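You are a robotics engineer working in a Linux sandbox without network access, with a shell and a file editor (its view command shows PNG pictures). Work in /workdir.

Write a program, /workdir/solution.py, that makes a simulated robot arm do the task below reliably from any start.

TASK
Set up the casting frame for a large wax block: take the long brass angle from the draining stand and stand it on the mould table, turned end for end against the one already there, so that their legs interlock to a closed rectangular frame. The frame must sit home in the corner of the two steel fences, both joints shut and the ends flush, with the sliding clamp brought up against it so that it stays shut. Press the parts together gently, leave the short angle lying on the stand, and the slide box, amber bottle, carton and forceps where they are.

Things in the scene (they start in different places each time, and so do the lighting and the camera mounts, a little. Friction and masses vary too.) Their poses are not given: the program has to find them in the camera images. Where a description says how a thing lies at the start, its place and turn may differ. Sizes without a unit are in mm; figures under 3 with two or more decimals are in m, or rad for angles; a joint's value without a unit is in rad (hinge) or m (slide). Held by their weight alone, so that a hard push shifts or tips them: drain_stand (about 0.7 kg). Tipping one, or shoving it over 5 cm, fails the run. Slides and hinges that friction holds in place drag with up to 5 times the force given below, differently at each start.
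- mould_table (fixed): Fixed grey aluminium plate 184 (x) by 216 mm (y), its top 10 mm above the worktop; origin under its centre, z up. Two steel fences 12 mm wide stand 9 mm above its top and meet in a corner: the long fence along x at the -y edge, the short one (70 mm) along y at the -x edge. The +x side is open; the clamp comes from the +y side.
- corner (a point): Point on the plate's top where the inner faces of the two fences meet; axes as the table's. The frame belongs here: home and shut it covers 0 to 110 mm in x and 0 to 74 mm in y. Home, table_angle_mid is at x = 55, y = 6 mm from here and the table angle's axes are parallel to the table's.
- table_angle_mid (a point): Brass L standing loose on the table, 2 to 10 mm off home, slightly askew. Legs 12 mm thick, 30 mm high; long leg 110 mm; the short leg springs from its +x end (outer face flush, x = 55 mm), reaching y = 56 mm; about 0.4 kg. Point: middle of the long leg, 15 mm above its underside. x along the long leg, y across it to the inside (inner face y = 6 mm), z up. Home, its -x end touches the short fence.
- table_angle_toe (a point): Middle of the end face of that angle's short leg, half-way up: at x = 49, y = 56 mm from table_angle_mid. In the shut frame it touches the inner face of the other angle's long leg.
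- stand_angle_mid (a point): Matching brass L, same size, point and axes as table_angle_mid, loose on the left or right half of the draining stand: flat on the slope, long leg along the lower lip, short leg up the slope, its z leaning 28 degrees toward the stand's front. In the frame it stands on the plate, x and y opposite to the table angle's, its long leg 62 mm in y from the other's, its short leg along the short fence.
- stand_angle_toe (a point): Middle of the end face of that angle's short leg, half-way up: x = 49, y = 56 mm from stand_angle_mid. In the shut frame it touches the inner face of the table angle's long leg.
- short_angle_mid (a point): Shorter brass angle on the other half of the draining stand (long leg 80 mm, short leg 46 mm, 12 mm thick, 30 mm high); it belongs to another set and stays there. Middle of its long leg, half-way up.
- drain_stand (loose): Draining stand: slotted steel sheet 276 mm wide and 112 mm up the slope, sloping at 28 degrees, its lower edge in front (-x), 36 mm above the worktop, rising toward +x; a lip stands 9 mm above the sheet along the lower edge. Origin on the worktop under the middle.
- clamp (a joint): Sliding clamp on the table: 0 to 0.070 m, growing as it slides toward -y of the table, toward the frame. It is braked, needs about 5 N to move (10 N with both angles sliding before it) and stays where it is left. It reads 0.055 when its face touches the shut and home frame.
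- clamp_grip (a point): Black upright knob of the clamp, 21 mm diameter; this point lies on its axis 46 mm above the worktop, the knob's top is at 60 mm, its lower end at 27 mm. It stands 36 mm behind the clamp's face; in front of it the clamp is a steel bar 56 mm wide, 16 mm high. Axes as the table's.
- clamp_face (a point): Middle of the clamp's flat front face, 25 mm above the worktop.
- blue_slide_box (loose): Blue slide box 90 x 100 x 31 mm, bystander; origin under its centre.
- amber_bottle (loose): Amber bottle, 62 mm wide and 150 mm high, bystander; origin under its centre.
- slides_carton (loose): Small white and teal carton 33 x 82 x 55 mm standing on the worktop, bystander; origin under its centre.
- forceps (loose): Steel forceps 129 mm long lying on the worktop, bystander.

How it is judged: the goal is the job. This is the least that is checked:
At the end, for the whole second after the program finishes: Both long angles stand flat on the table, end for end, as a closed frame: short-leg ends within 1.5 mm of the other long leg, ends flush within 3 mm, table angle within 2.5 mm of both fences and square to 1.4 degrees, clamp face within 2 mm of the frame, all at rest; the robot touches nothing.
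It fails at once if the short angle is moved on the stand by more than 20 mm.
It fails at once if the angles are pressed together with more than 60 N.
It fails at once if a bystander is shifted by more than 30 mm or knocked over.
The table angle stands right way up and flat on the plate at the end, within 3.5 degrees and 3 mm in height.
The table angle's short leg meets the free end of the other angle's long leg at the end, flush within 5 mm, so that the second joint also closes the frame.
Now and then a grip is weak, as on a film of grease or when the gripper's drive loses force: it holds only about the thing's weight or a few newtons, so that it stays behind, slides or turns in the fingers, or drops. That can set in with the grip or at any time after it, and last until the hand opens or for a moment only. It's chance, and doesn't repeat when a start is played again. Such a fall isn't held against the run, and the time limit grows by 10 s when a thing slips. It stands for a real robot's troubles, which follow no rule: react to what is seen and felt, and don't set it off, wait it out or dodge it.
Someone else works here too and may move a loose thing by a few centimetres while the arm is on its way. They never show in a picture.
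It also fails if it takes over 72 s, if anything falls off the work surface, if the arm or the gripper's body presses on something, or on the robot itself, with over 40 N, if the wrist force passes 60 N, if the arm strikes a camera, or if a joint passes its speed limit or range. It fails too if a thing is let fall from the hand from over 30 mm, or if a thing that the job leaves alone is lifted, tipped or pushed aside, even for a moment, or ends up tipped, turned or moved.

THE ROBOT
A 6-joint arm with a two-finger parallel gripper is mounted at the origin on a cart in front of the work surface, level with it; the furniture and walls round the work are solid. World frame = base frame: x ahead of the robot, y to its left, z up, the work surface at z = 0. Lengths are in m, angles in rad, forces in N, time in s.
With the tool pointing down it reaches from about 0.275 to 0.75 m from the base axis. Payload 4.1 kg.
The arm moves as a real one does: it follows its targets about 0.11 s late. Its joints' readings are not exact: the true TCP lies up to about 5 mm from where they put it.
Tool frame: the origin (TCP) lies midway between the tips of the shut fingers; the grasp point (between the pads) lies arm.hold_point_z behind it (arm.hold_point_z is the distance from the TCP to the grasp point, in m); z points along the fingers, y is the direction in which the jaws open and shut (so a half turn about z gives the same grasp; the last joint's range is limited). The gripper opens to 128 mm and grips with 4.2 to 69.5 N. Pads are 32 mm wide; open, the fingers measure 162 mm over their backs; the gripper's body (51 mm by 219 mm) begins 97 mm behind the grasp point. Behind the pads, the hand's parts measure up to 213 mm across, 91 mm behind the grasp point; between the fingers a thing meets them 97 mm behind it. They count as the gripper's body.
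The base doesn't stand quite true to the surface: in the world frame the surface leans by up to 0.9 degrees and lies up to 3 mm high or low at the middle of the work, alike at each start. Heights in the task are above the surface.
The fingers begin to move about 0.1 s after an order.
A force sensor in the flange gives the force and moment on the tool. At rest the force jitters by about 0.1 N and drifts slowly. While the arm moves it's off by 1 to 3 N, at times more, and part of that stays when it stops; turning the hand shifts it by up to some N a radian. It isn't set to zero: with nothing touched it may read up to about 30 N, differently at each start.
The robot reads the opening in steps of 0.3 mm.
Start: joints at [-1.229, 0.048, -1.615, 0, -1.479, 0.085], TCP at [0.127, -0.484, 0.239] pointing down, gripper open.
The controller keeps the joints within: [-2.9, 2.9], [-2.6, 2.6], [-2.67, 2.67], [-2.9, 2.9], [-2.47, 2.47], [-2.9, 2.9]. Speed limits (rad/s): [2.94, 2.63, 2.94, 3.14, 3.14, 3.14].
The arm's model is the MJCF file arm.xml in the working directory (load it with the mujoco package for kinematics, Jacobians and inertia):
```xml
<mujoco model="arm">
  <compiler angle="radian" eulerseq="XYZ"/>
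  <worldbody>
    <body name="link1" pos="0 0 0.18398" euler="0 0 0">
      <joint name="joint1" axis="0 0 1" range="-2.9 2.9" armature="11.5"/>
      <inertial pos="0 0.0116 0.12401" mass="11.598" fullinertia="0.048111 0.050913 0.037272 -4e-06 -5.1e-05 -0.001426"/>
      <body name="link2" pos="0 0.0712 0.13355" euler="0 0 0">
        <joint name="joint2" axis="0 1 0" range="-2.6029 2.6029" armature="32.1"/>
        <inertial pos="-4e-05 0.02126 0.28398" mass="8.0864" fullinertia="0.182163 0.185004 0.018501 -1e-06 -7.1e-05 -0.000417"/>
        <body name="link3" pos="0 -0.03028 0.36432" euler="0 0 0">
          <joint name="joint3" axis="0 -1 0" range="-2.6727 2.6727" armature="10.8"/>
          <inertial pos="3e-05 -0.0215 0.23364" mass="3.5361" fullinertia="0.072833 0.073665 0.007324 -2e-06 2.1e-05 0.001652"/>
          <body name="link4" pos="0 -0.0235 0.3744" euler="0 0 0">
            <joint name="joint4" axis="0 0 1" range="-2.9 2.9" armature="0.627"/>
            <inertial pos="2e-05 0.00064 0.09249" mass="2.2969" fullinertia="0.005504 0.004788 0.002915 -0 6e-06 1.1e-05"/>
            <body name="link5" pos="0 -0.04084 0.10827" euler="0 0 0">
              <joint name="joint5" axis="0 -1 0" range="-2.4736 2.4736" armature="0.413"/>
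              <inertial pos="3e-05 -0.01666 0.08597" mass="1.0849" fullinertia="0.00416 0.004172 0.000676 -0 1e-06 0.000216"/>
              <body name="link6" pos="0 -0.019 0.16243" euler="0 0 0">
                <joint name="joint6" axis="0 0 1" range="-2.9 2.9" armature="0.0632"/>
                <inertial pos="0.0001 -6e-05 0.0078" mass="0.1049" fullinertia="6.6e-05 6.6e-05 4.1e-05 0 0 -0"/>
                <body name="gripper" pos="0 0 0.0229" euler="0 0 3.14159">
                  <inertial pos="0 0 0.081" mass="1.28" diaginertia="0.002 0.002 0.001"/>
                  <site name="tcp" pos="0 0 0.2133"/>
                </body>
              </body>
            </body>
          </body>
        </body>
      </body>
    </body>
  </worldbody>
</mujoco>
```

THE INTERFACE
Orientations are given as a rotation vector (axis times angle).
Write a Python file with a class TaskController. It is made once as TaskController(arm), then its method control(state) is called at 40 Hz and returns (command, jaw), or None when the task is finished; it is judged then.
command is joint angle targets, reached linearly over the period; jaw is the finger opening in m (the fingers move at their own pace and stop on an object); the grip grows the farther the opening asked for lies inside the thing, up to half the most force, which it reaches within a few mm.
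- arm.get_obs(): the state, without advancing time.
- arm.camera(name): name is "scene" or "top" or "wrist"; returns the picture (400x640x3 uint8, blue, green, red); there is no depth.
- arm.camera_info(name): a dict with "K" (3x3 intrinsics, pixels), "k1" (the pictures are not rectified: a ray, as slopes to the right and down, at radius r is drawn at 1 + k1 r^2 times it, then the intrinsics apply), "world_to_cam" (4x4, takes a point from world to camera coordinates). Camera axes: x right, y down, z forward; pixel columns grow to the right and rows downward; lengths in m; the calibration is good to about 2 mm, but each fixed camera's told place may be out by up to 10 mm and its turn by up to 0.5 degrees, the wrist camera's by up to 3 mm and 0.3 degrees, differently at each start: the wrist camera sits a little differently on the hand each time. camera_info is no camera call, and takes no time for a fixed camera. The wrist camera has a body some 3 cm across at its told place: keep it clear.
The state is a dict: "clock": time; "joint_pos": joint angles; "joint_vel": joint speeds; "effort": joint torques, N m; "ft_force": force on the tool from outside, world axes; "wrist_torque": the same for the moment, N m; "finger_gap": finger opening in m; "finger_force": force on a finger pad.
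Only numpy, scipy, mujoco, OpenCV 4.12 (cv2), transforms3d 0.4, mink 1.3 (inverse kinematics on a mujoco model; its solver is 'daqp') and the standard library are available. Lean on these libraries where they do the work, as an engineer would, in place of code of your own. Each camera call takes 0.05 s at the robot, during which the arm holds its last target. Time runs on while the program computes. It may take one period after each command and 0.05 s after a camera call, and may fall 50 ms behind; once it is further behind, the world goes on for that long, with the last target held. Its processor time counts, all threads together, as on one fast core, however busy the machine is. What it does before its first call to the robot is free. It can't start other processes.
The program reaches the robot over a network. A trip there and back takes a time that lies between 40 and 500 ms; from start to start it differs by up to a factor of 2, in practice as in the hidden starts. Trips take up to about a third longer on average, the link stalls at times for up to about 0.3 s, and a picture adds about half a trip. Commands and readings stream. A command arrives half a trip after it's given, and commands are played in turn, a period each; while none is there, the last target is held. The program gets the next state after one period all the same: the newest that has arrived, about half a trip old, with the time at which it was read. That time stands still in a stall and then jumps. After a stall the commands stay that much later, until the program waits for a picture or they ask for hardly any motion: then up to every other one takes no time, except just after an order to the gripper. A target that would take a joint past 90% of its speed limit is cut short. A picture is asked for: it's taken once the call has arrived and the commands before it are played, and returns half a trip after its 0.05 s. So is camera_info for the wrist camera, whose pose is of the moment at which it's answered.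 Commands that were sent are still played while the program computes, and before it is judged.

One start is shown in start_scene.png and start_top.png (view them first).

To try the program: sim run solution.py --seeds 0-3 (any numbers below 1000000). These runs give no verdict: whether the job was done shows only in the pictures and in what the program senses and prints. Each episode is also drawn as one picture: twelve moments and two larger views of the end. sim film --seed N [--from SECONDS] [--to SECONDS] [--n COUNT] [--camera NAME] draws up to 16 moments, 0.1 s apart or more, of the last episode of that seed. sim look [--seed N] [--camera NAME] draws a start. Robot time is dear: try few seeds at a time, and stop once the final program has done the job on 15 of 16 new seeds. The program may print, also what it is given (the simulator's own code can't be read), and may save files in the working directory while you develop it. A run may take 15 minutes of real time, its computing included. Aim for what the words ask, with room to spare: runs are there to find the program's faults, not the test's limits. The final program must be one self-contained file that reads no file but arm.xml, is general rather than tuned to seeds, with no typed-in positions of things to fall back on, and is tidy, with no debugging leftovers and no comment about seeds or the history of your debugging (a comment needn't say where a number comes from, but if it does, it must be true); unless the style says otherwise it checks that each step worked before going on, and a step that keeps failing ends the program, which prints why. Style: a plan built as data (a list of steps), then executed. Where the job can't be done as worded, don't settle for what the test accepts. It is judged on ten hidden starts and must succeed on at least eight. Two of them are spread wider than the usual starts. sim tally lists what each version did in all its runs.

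```bash
cd /workdir; ls -la; sim --help; nproc; python -V
```

View /workdir/start_scene.png

View /workdir/start_top.png

```text
total 864
drwxr-xr-x  3 agent agent   4096 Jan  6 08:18 .
drwxr-xr-x 23 root  root    4096 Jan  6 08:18 ..
-rw-r--r--  1 agent agent   2093 Jan  1  1970 arm.xml
drwxr-xr-x  2 agent agent   4096 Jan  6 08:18 pics
-rw-r--r--  1 agent agent 463390 Jan  1  1970 start_scene.png
-rw-r--r--  1 agent agent 400981 Jan  1  1970 start_top.png
usage: sim [-h] {run,look,film,tally} ...

positional arguments:
  {run,look,film,tally}

options:
  -h, --help            show this help message and exit
4
Python 3.13.15
```

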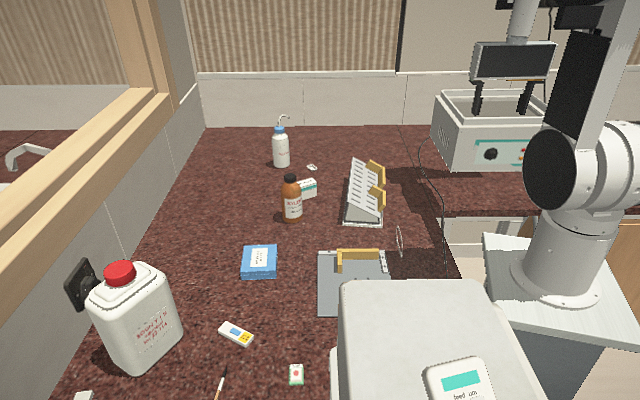

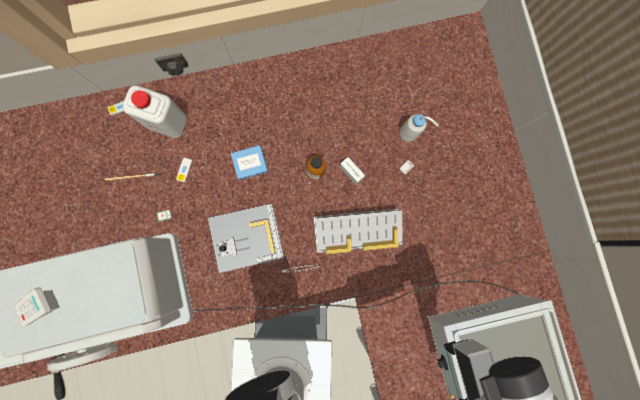

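```bash
cd /workdir; ls -la pics; sim run --help; sim look --help; sim film --help; sim tally; cat arm.xml | head -5; pip list 2>/dev/null
```

```text
total 8
drwxr-xr-x 2 agent agent 4096 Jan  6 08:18 .
drwxr-xr-x 3 agent agent 4096 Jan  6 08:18 ..
usage: sim run [-h] [--seeds SEEDS] [--film] program

positional arguments:
  program

options:
  -h, --help     show this help message and exit
  --seeds SEEDS
  --film
usage: sim look [-h] [--seed SEED] [--camera CAMERA]

options:
  -h, --help       show this help message and exit
  --seed SEED
  --camera CAMERA
usage: sim film [-h] [--seed SEED] [--from START] [--to STOP] [--n N]
                [--camera CAMERA]

options:
  -h, --help       show this help message and exit
  --seed SEED
  --from START
  --to STOP
  --n N
  --camera CAMERA
no runs yet
<mujoco model="arm">
  <compiler angle="radian" eulerseq="XYZ"/>
  <worldbody>
    <body name="link1" pos="0 0 0.18398" euler="0 0 0">
      <joint name="joint1" axis="0 0 1" range="-2.9 2.9" armature="11.5"/>
```

```bash
cd /workdir; for s in 0 1 2 3 4 5; do sim look --seed $s --camera top; done; sim look --seed 0 --camera wrist; sim look --seed 1 --camera scene; sim look --seed 0; ls pics
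```

```text
picture: /workdir/pics/look_1.png
picture: /workdir/pics/look_2.png
picture: /workdir/pics/look_3.png
picture: /workdir/pics/look_4.png
picture: /workdir/pics/look_5.png
picture: /workdir/pics/look_6.png
picture: /workdir/pics/look_7.png
picture: /workdir/pics/look_8.png
picture: /workdir/pics/look_9.png
look_1.png
look_2.png
look_3.png
look_4.png
look_5.png
look_6.png
look_7.png
look_8.png
look_9.png
```

```bash
cd /workdir; python -c "
import cv2,numpy as np
im=[cv2.imread(f'pics/look_{i}.png') for i in range(1,10)]
print([i.shape for i in im])
cv2.imwrite('m.png',np.vstack([np.hstack(im[i:i+3]) for i in (0,3,6)]))
"
```

View /workdir/m.png

```text
[(400, 640, 3), (400, 640, 3), (400, 640, 3), (400, 640, 3), (400, 640, 3), (400, 640, 3), (400, 640, 3), (400, 640, 3), (400, 640, 3)]
```

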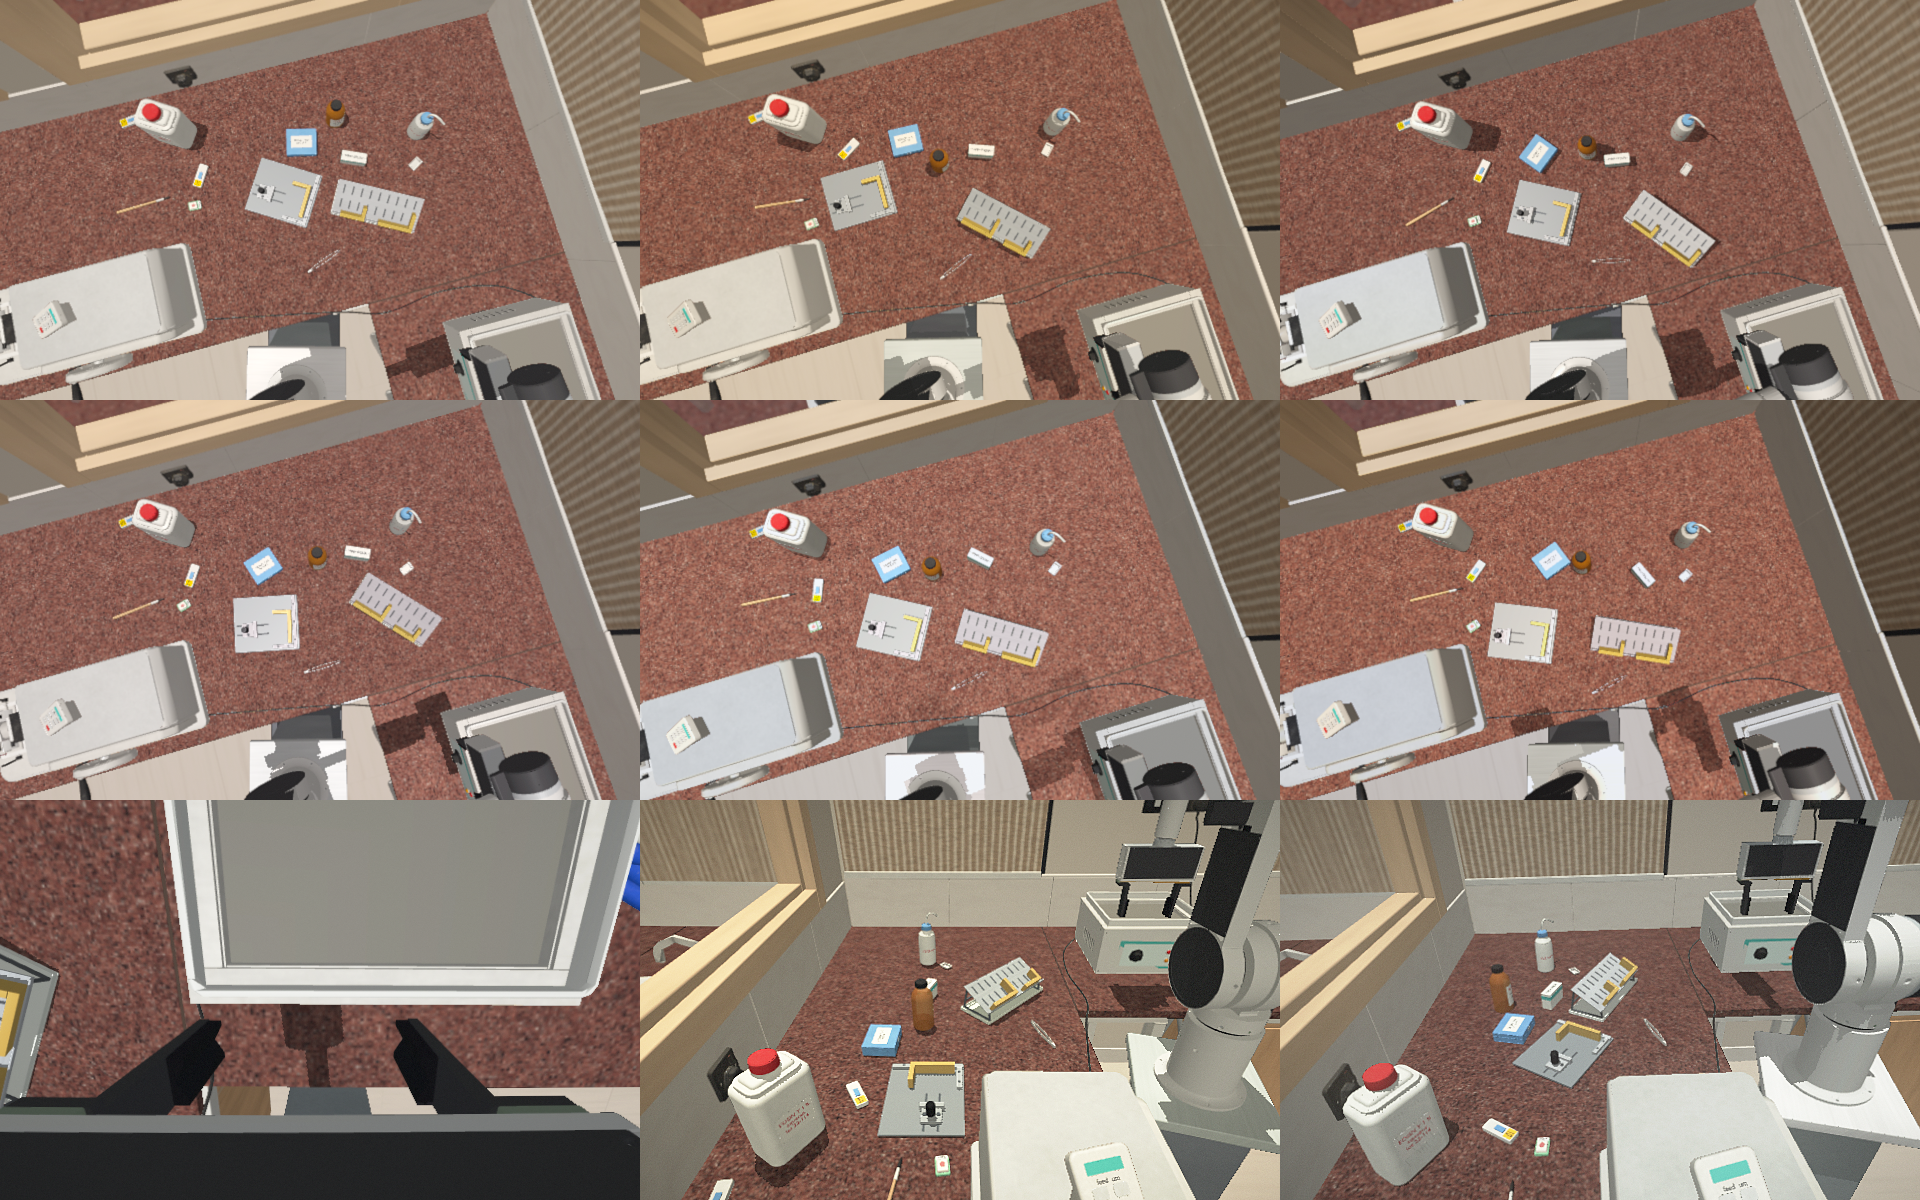

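```bash
cd /workdir; mkdir -p d; cat > probe0.py <<'E'
import numpy as np, cv2, mujoco, pickle, time
np.set_printoptions(precision=4,suppress=True,linewidth=150)
class TaskController:
    def __init__(s,arm):
        s.arm=arm; s.n=0
        m=mujoco.MjModel.from_xml_path('arm.xml'); d=mujoco.MjData(m)
        st=arm.get_obs(); print(st); print(arm.hold_point_z, [a for a in dir(arm) if not a.startswith('_')])
        d.qpos[:]=st['joint_pos']; mujoco.mj_kinematics(m,d)
        T=np.eye(4); T[:3,:3]=d.site_xmat[0].reshape(3,3); T[:3,3]=d.site_xpos[0]; print(T)
        for c in ('scene','top','wrist'):
            i=arm.camera_info(c); print(c,i); print(np.linalg.inv(i['world_to_cam']))
        print(np.linalg.inv(T)@np.linalg.inv(i['world_to_cam']))
        s.q=st['joint_pos']
    def control(s,st):
        s.n+=1
        print(s.n,st['clock'],st['ft_force'])
        if s.n in (5,10):
            s.arm.camera('top'); print('after',s.arm.get_obs()['clock'])
        if s.n>15: return None
        return s.q,0.128
E
sim run probe0.py --seeds 0
```

```text
seed 0: ran (2.21 s)
  peaks (forces smoothed over 0.04 s; joint_speed as a share of its limit): {'wrist_N': 0.03, 'joint_speed': 0.0}
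  printed:
    {'clock': 0.0, 'joint_pos': array([-1.2291,  0.0486, -1.6145,  0.0001, -1.4789,  0.0849]), 'joint_vel': array([ 0.0009, -0.0003, -0.0014, -0.0004, -0.0007,  0.0003]), 'effort': array([  0.2581, -32.9008,  32.0998,  -1.4359,  -0.0146,   0.027 ]), 'ft_force': array([ 3.3357,  5.8331, -9.7336]), 'wrist_torque': array([ 0.1993, -0.0197,  0.0571]), 'finger_force': 0.0, 'finger_gap': 0.128512}
    0.0115 ['Unreachable', 'camera', 'camera_info', 'get_obs', 'hold_point_z']
    [[ 0.254  -0.9672 -0.0001  0.127 ]
     [-0.9672 -0.254   0.0004 -0.4835]
     [-0.0004 -0.     -1.      0.2383]
     [ 0.      0.      0.      1.    ]]
    scene {'K': array([[389.2881,   0.    , 318.2045],
           [  0.    , 389.2881, 202.2462],
           [  0.    ,   0.    ,   1.    ]]), 'k1': 0.019673916472465847, 'world_to_cam': array([[-0.9743, -0.2249, -0.0149,  0.5504],
           [-0.1099,  0.5319, -0.8396,  0.1801],
           [ 0.1968, -0.8164, -0.543 ,  0.9683],
           [ 0.    ,  0.    ,  0.    ,  1.    ]])}
    [[-0.9743 -0.1099  0.1968  0.3655]
     [-0.2249  0.5319 -0.8164  0.8184]
     [-0.0149 -0.8396 -0.543   0.6852]
     [ 0.      0.      0.      1.    ]]
    top {'K': array([[410.5318,   0.    , 319.6852],
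           [  0.    , 410.5318, 200.7449],
           [  0.    ,   0.    ,   1.    ]]), 'k1': 0.02397842905363082, 'world_to_cam': array([[-0.0002, -1.    ,  0.0087, -0.0722],
           [-0.9935, -0.0008, -0.1139,  0.6305],
           [ 0.1139, -0.0087, -0.9935,  1.3205],
           [ 0.    ,  0.    ,  0.    ,  1.    ]])}
    [[-0.0002 -0.9935  0.1139  0.4759]
     [-1.     -0.0008 -0.0087 -0.0602]
     [ 0.0087 -0.1139 -0.9935  1.3843]
     [ 0.      0.      0.      1.    ]]
    wrist {'K': array([[278.179 ,   0.    , 326.3744],
           [  0.    , 278.179 , 196.1556],
           [  0.    ,   0.    ,   1.    ]]), 'k1': -0.011560371417292513, 'world_to_cam': array([[-0.967 , -0.2546,  0.0004, -0.0136],
           [-0.2449,  0.9305,  0.2722,  0.4458],
           [-0.0697,  0.2631, -0.9622,  0.5744],
           [ 0.    ,  0.    ,  0.    ,  1.    ]])}
    [[-0.967  -0.2449 -0.0697  0.136 ]
     [-0.2546  0.9305  0.2631 -0.5694]
     [ 0.0004  0.2722 -0.9622  0.4313]
     [ 0.      0.      0.      1.    ]]
    [[ 0.0007 -0.9624 -0.2718  0.0853]
     [ 1.      0.0005  0.0006  0.013 ]
     [-0.0004 -0.2718  0.9624 -0.1931]
     [ 0.      0.      0.      1.    ]]
    1 0.05 [ 3.3238  5.8081 -9.7284]
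    2 0.075 [ 3.3222  5.8391 -9.8967]
    3 0.0917 [ 3.2106  5.7042 -9.5684]
    4 0.1167 [ 3.5202  5.8247 -9.7742]
    5 0.1417 [ 3.5527  5.9415 -9.7623]
    after 0.3583
    6 0.4 [ 3.4012  5.9175 -9.6525]
    7 0.425 [ 3.2559  5.8062 -9.6833]
    8 0.45 [ 3.4937  5.7411 -9.6131]
    9 0.4667 [ 3.1796  5.8389 -9.6325]
    10 0.4917 [ 3.2551  5.9295 -9.8856]
    after 0.6583
    11 0.6917 [ 3.1576  5.7697 -9.6197]
    12 0.7167 [ 3.3525  5.8733 -9.6627]
    13 0.7167 [ 3.3525  5.8733 -9.6627]
    14 0.7583 [ 3.3202  5.9202 -9.6426]
    15 0.7833 [ 3.1522  6.0231 -9.796 ]
    16 0.825 [ 3.2364  5.7623 -9.8469]
seed 0 drawn, picture: /workdir/pics/film_1_0.png
1 run
```

```bash
cd /workdir; cat > kin.py <<'E'
import numpy as np, cv2, mujoco, pickle
from scipy.spatial.transform import Rotation as Rot
np.set_printoptions(precision=4,suppress=True,linewidth=150)
m=mujoco.MjModel.from_xml_path('arm.xml'); d=mujoco.MjData(m)
def fk(q):
    d.qpos[:]=q; mujoco.mj_kinematics(m,d); T=np.eye(4); T[:3,:3]=d.site_xmat[0].reshape(3,3); T[:3,3]=d.site_xpos[0]; return T
def ik(T,q):
    q=np.array(q,float)
    for i in range(100):
        C=fk(q); mujoco.mj_comPos(m,d); J=np.zeros((6,6)); mujoco.mj_jacSite(m,d,J[:3],J[3:],0)
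        e=np.r_[T[:3,3]-C[:3,3],Rot.from_matrix(T[:3,:3]@C[:3,:3].T).as_rotvec()]
        if np.abs(e).max()<1e-6: break
        dq=np.linalg.solve(J.T@J+1e-6*np.eye(6),J.T@e); q+=dq*min(1,.3/np.abs(dq).max())
    return q
def down(p,yaw,tilt=0):
    T=np.eye(4); T[:3,:3]=(Rot.from_euler('z',yaw)*Rot.from_euler('x',np.pi+tilt)).as_matrix(); T[:3,3]=p; return T
E
cat > probe1.py <<'E'
import sys; sys.path.insert(0,'/workdir')
exec(open('/workdir/kin.py').read())
class TaskController:
    def __init__(s,arm):
        s.arm=arm; s.st=arm.get_obs(); s.q=s.st['joint_pos'].copy(); s.g=s.run(); s.jaw=.128; s.rec=[]
    def move(s,T,t):
        q1=ik(T,s.q); q0=s.q.copy(); n=int(t*40)
        for i in range(1,n+1):
            u=i/n; s.q=q0+(q1-q0)*(u**3*(10-15*u+6*u*u)); yield
        for i in range(16): yield
    def snap(s,c):
        im=s.arm.camera(c); s.rec.append(dict(cam=c,im=im,info=s.arm.camera_info(c),q=s.arm.get_obs()['joint_pos'],qc=s.q.copy()))
    def run(s):
        s.snap('top'); s.snap('scene')
        T=fk(s.q); T[2,3]+=.05
        yield from s.move(T,.6)
        yield from s.move(down([.44,-.25,.22],1.3),2)
        s.snap('wrist')
        yield from s.move(down([.42,-.30,.15],1.3,0.49),1.2)
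        s.snap('wrist')
        yield from s.move(down([.48,.04,.2],-.3),2)
        s.snap('wrist')
        yield from s.move(down([.48,.04,.09],-.3),1)
        s.snap('wrist'); s.snap('scene')
        s.jaw=0.0
        for i in range(60):
            if i%4==0: print(s.st['clock'],s.st['finger_gap'],s.st['finger_force'])
            yield
        s.snap('wrist')
        pickle.dump(s.rec,open('/workdir/d/p1.pkl','wb'))
    def control(s,st):
        s.st=st
        try: next(s.g)
        except StopIteration: return None
        return s.q,s.jaw
E
sim run probe1.py --seeds 0; python -c "
import pickle,cv2,numpy as np
r=pickle.load(open('d/p1.pkl','rb'))
for i,x in enumerate(r): cv2.imwrite(f'd/p1_{i}.png',cv2.resize(x['im'],None,fx=2,fy=2,interpolation=cv2.INTER_CUBIC)); print(x['q']-x['qc'])
cv2.imwrite('m.png',np.vstack([np.hstack([cv2.imread(f'd/p1_{i}.png') for i in p]) for p in ((2,3),(4,5))]))
"
```

```text
seed 0: ran (13.38 s)
  peaks (forces smoothed over 0.04 s; joint_speed as a share of its limit): {'wrist_N': 1.16, 'joint_speed': 0.66}
  printed:
    9.875 0.128 0.0
    10.4 0.128 0.0
    10.5 0.126464 0.0
    10.6 0.11008 0.0
    10.6917 0.091136 0.0
    10.8 0.068352 0.0
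    10.8917 0.048895999999999995 0.0
    10.9917 0.027648 0.0
    11.0833 0.008447999999999999 0.0
    11.1917 0.000768 0.0
    11.2917 0.000512 0.0
    11.3917 0.000512 0.0
    11.5 0.000512 0.0
    11.575 0.000512 0.0
    11.7 0.000512 0.0
seed 0 drawn, picture: /workdir/pics/film_2_0.png
1 run
[ 2.16689329e-06  2.58661375e-06 -7.62425463e-06  7.41895944e-07
 -1.49291657e-06  9.22851703e-06]
[ 1.56111419e-06 -4.02926030e-06  4.16935574e-06 -3.99517870e-07
 -4.35669139e-06  1.33505635e-05]
[-3.66129115e-04  4.35124970e-05  4.76914090e-05  7.17213094e-05
 -5.07493812e-05 -2.01041466e-05]
[-1.09315827e-05 -8.36627932e-04 -7.82750340e-04  2.60735970e-06
  9.38091706e-05 -6.58599901e-06]
[-9.23110811e-05  1.13707460e-03  2.47061247e-05 -9.37446725e-05
 -5.93925458e-05 -5.38161710e-06]
[-9.65558194e-05 -1.05152868e-03  8.69751962e-04  1.40932880e-04
 -3.90852803e-05  1.00382504e-06]
[-8.97134970e-05 -5.64309841e-04  2.42720888e-04  1.37834584e-04
 -3.50908806e-05  4.44877850e-08]
[-9.17807155e-05 -1.55721060e-05  1.60467397e-06  1.40571060e-04
 -3.98806268e-05 -1.22358998e-06]
```

View /workdir/m.png

```bash
cd /workdir; python -c "
import pickle,cv2,numpy as np
r=pickle.load(open('d/p1.pkl','rb'))
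z=lambda im,x,y,w,h,f: cv2.resize(im[y:y+h,x:x+w],None,fx=f,fy=f,interpolation=cv2.INTER_CUBIC)
cv2.imwrite('m2.png',np.vstack([np.hstack([z(r[0]['im'],230,130,213,133,4.5)[:598,:958],z(r[6]['im'],120,60,320,200,3)[:598,:958]]),np.hstack([z(r[5]['im'],150,60,320,200,3)[:598,:958],z(r[7]['im'],150,100,320,200,3)[:598,:958]])]))
"
```

View /workdir/m2.png

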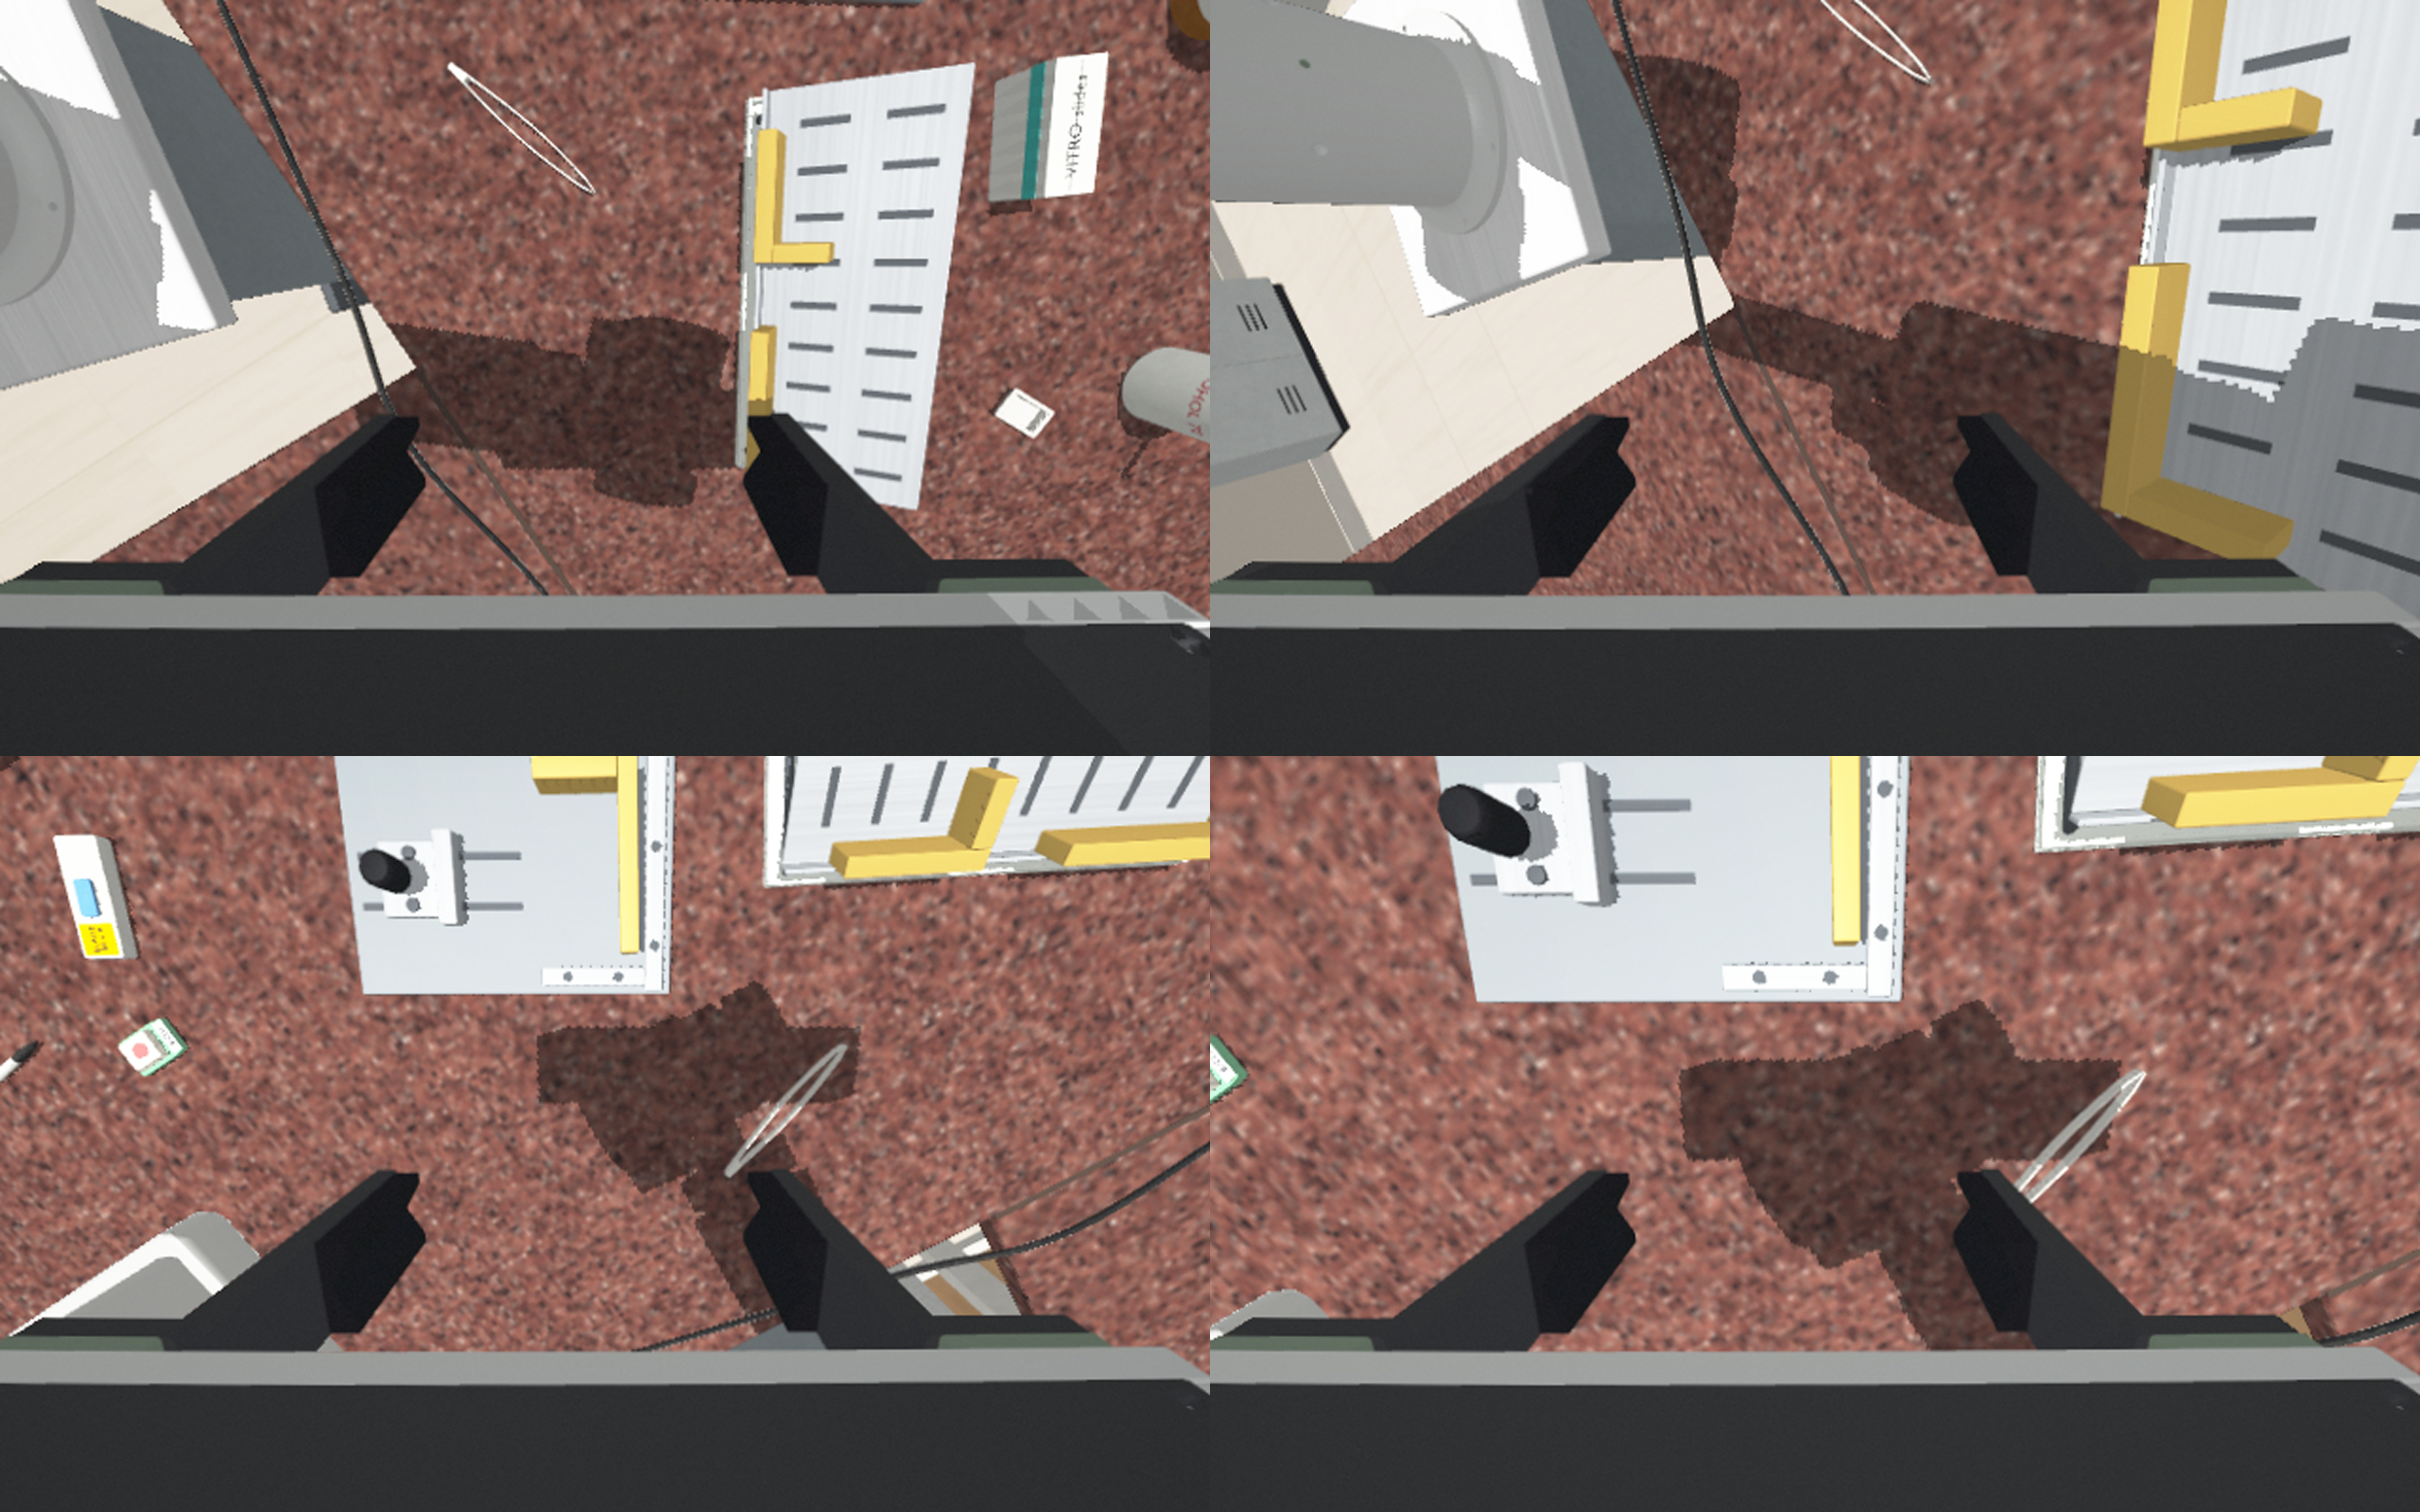

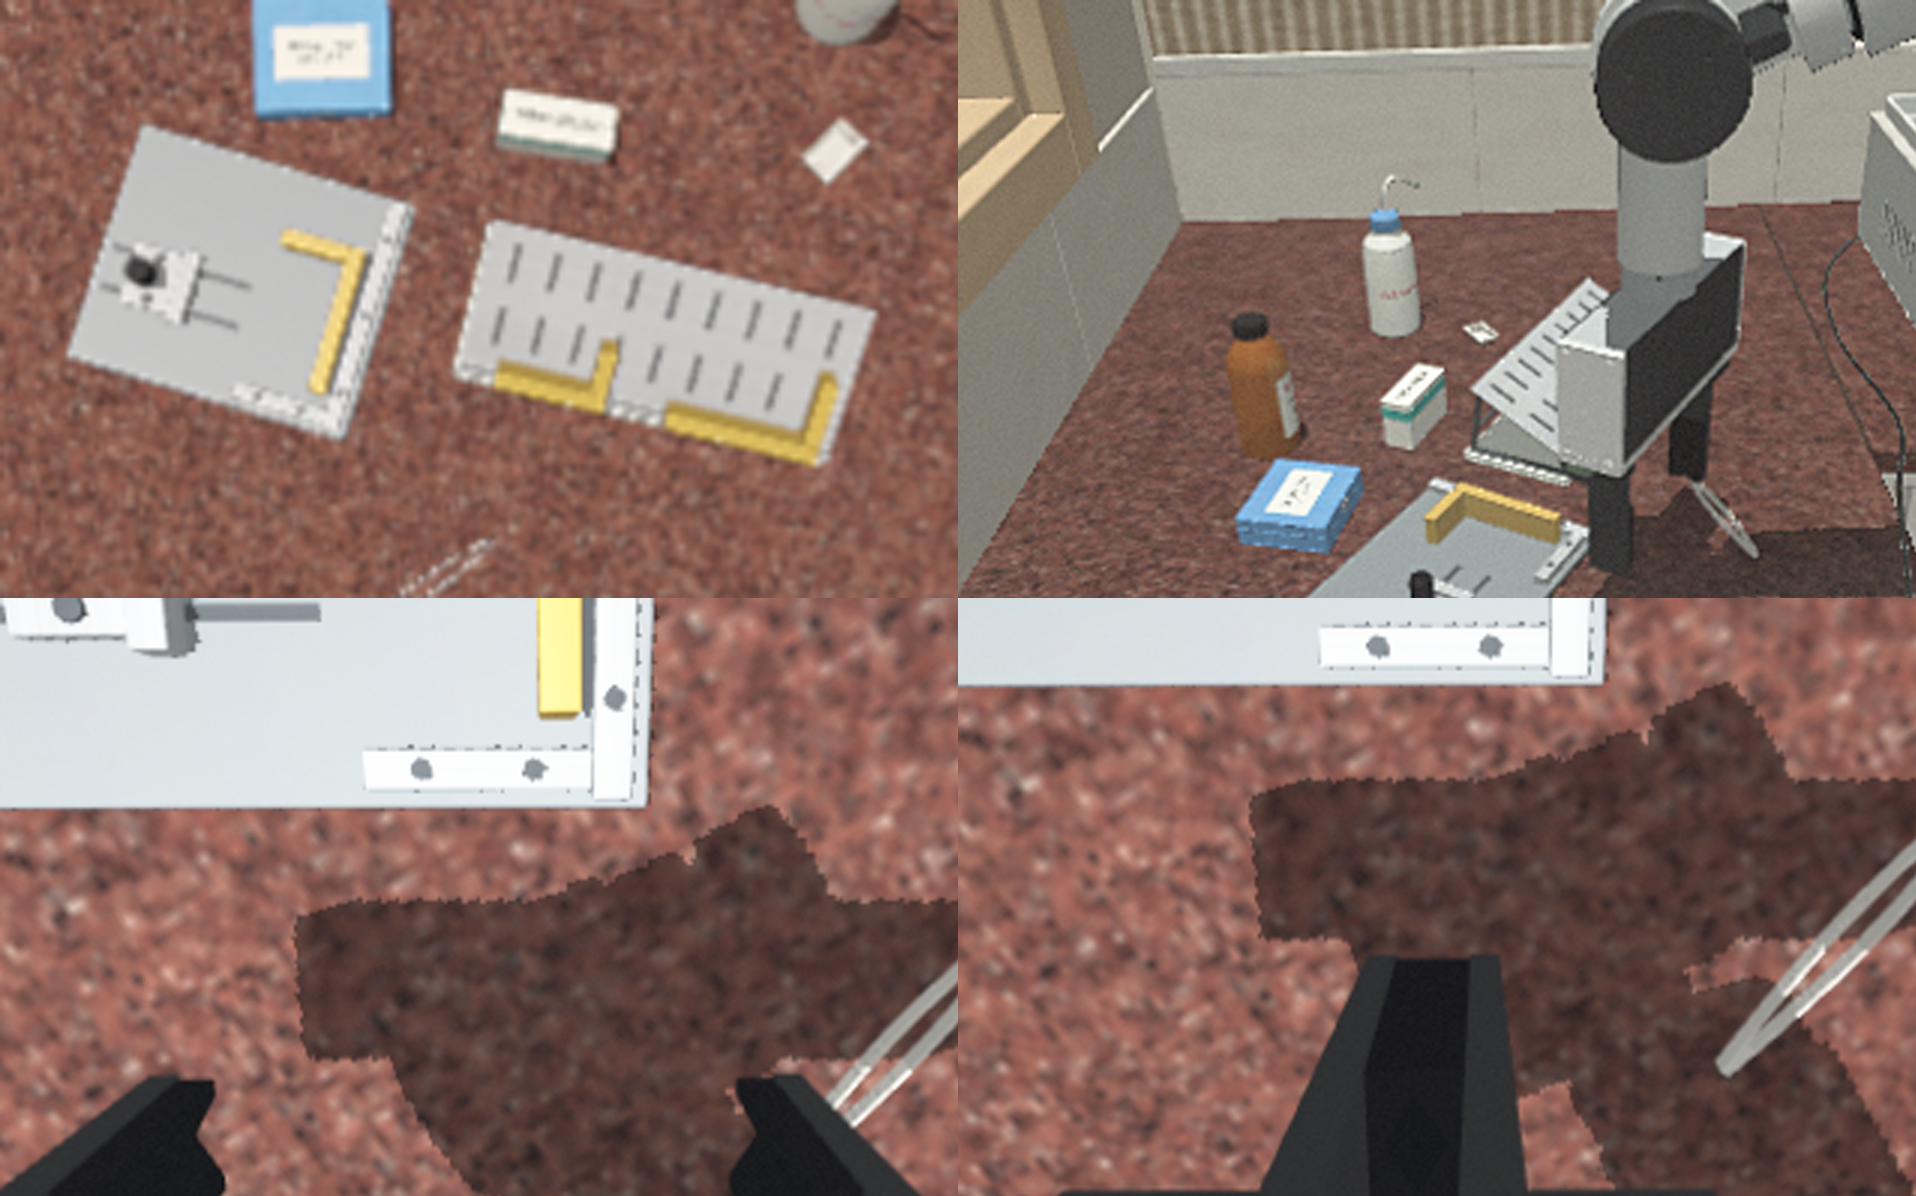

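```bash
cd /workdir; mkdir -p looks; for s in $(seq 6 45); do f=$(sim look --seed $s --camera top | awk '{print $2}'); mv $f looks/top_$s.png; done; for s in 0 1 2 3 4 5; do cp pics/look_$((s+1)).png looks/top_$s.png; done; python -c "
import cv2,numpy as np,pickle
im=[cv2.imread(f'looks/top_{i}.png')[90:310,170:480] for i in range(6,46)]
cv2.imwrite('m.png',np.vstack([np.hstack(im[i:i+8]) for i in range(0,40,8)]))
exec(open('kin.py').read())
for x in pickle.load(open('d/p1.pkl','rb')):
  if x['cam']=='wrist':
    M=np.linalg.inv(fk(x['q']))@np.linalg.inv(x['info']['world_to_cam']); print(M[:3,3]*1000,Rot.from_matrix(M[:3,:3]).as_rotvec())
"
```

View /workdir/m.png

```text
[  85.296   13.046 -193.083] [-0.2165 -0.2156  1.5594]
[  85.2929   13.0459 -193.0825] [-0.2165 -0.2156  1.5594]
[  85.2965   13.0455 -193.0718] [-0.2165 -0.2156  1.5594]
[  85.2968   13.0431 -193.0887] [-0.2165 -0.2156  1.5593]
[  85.2965   13.0463 -193.0869] [-0.2165 -0.2156  1.5594]
```

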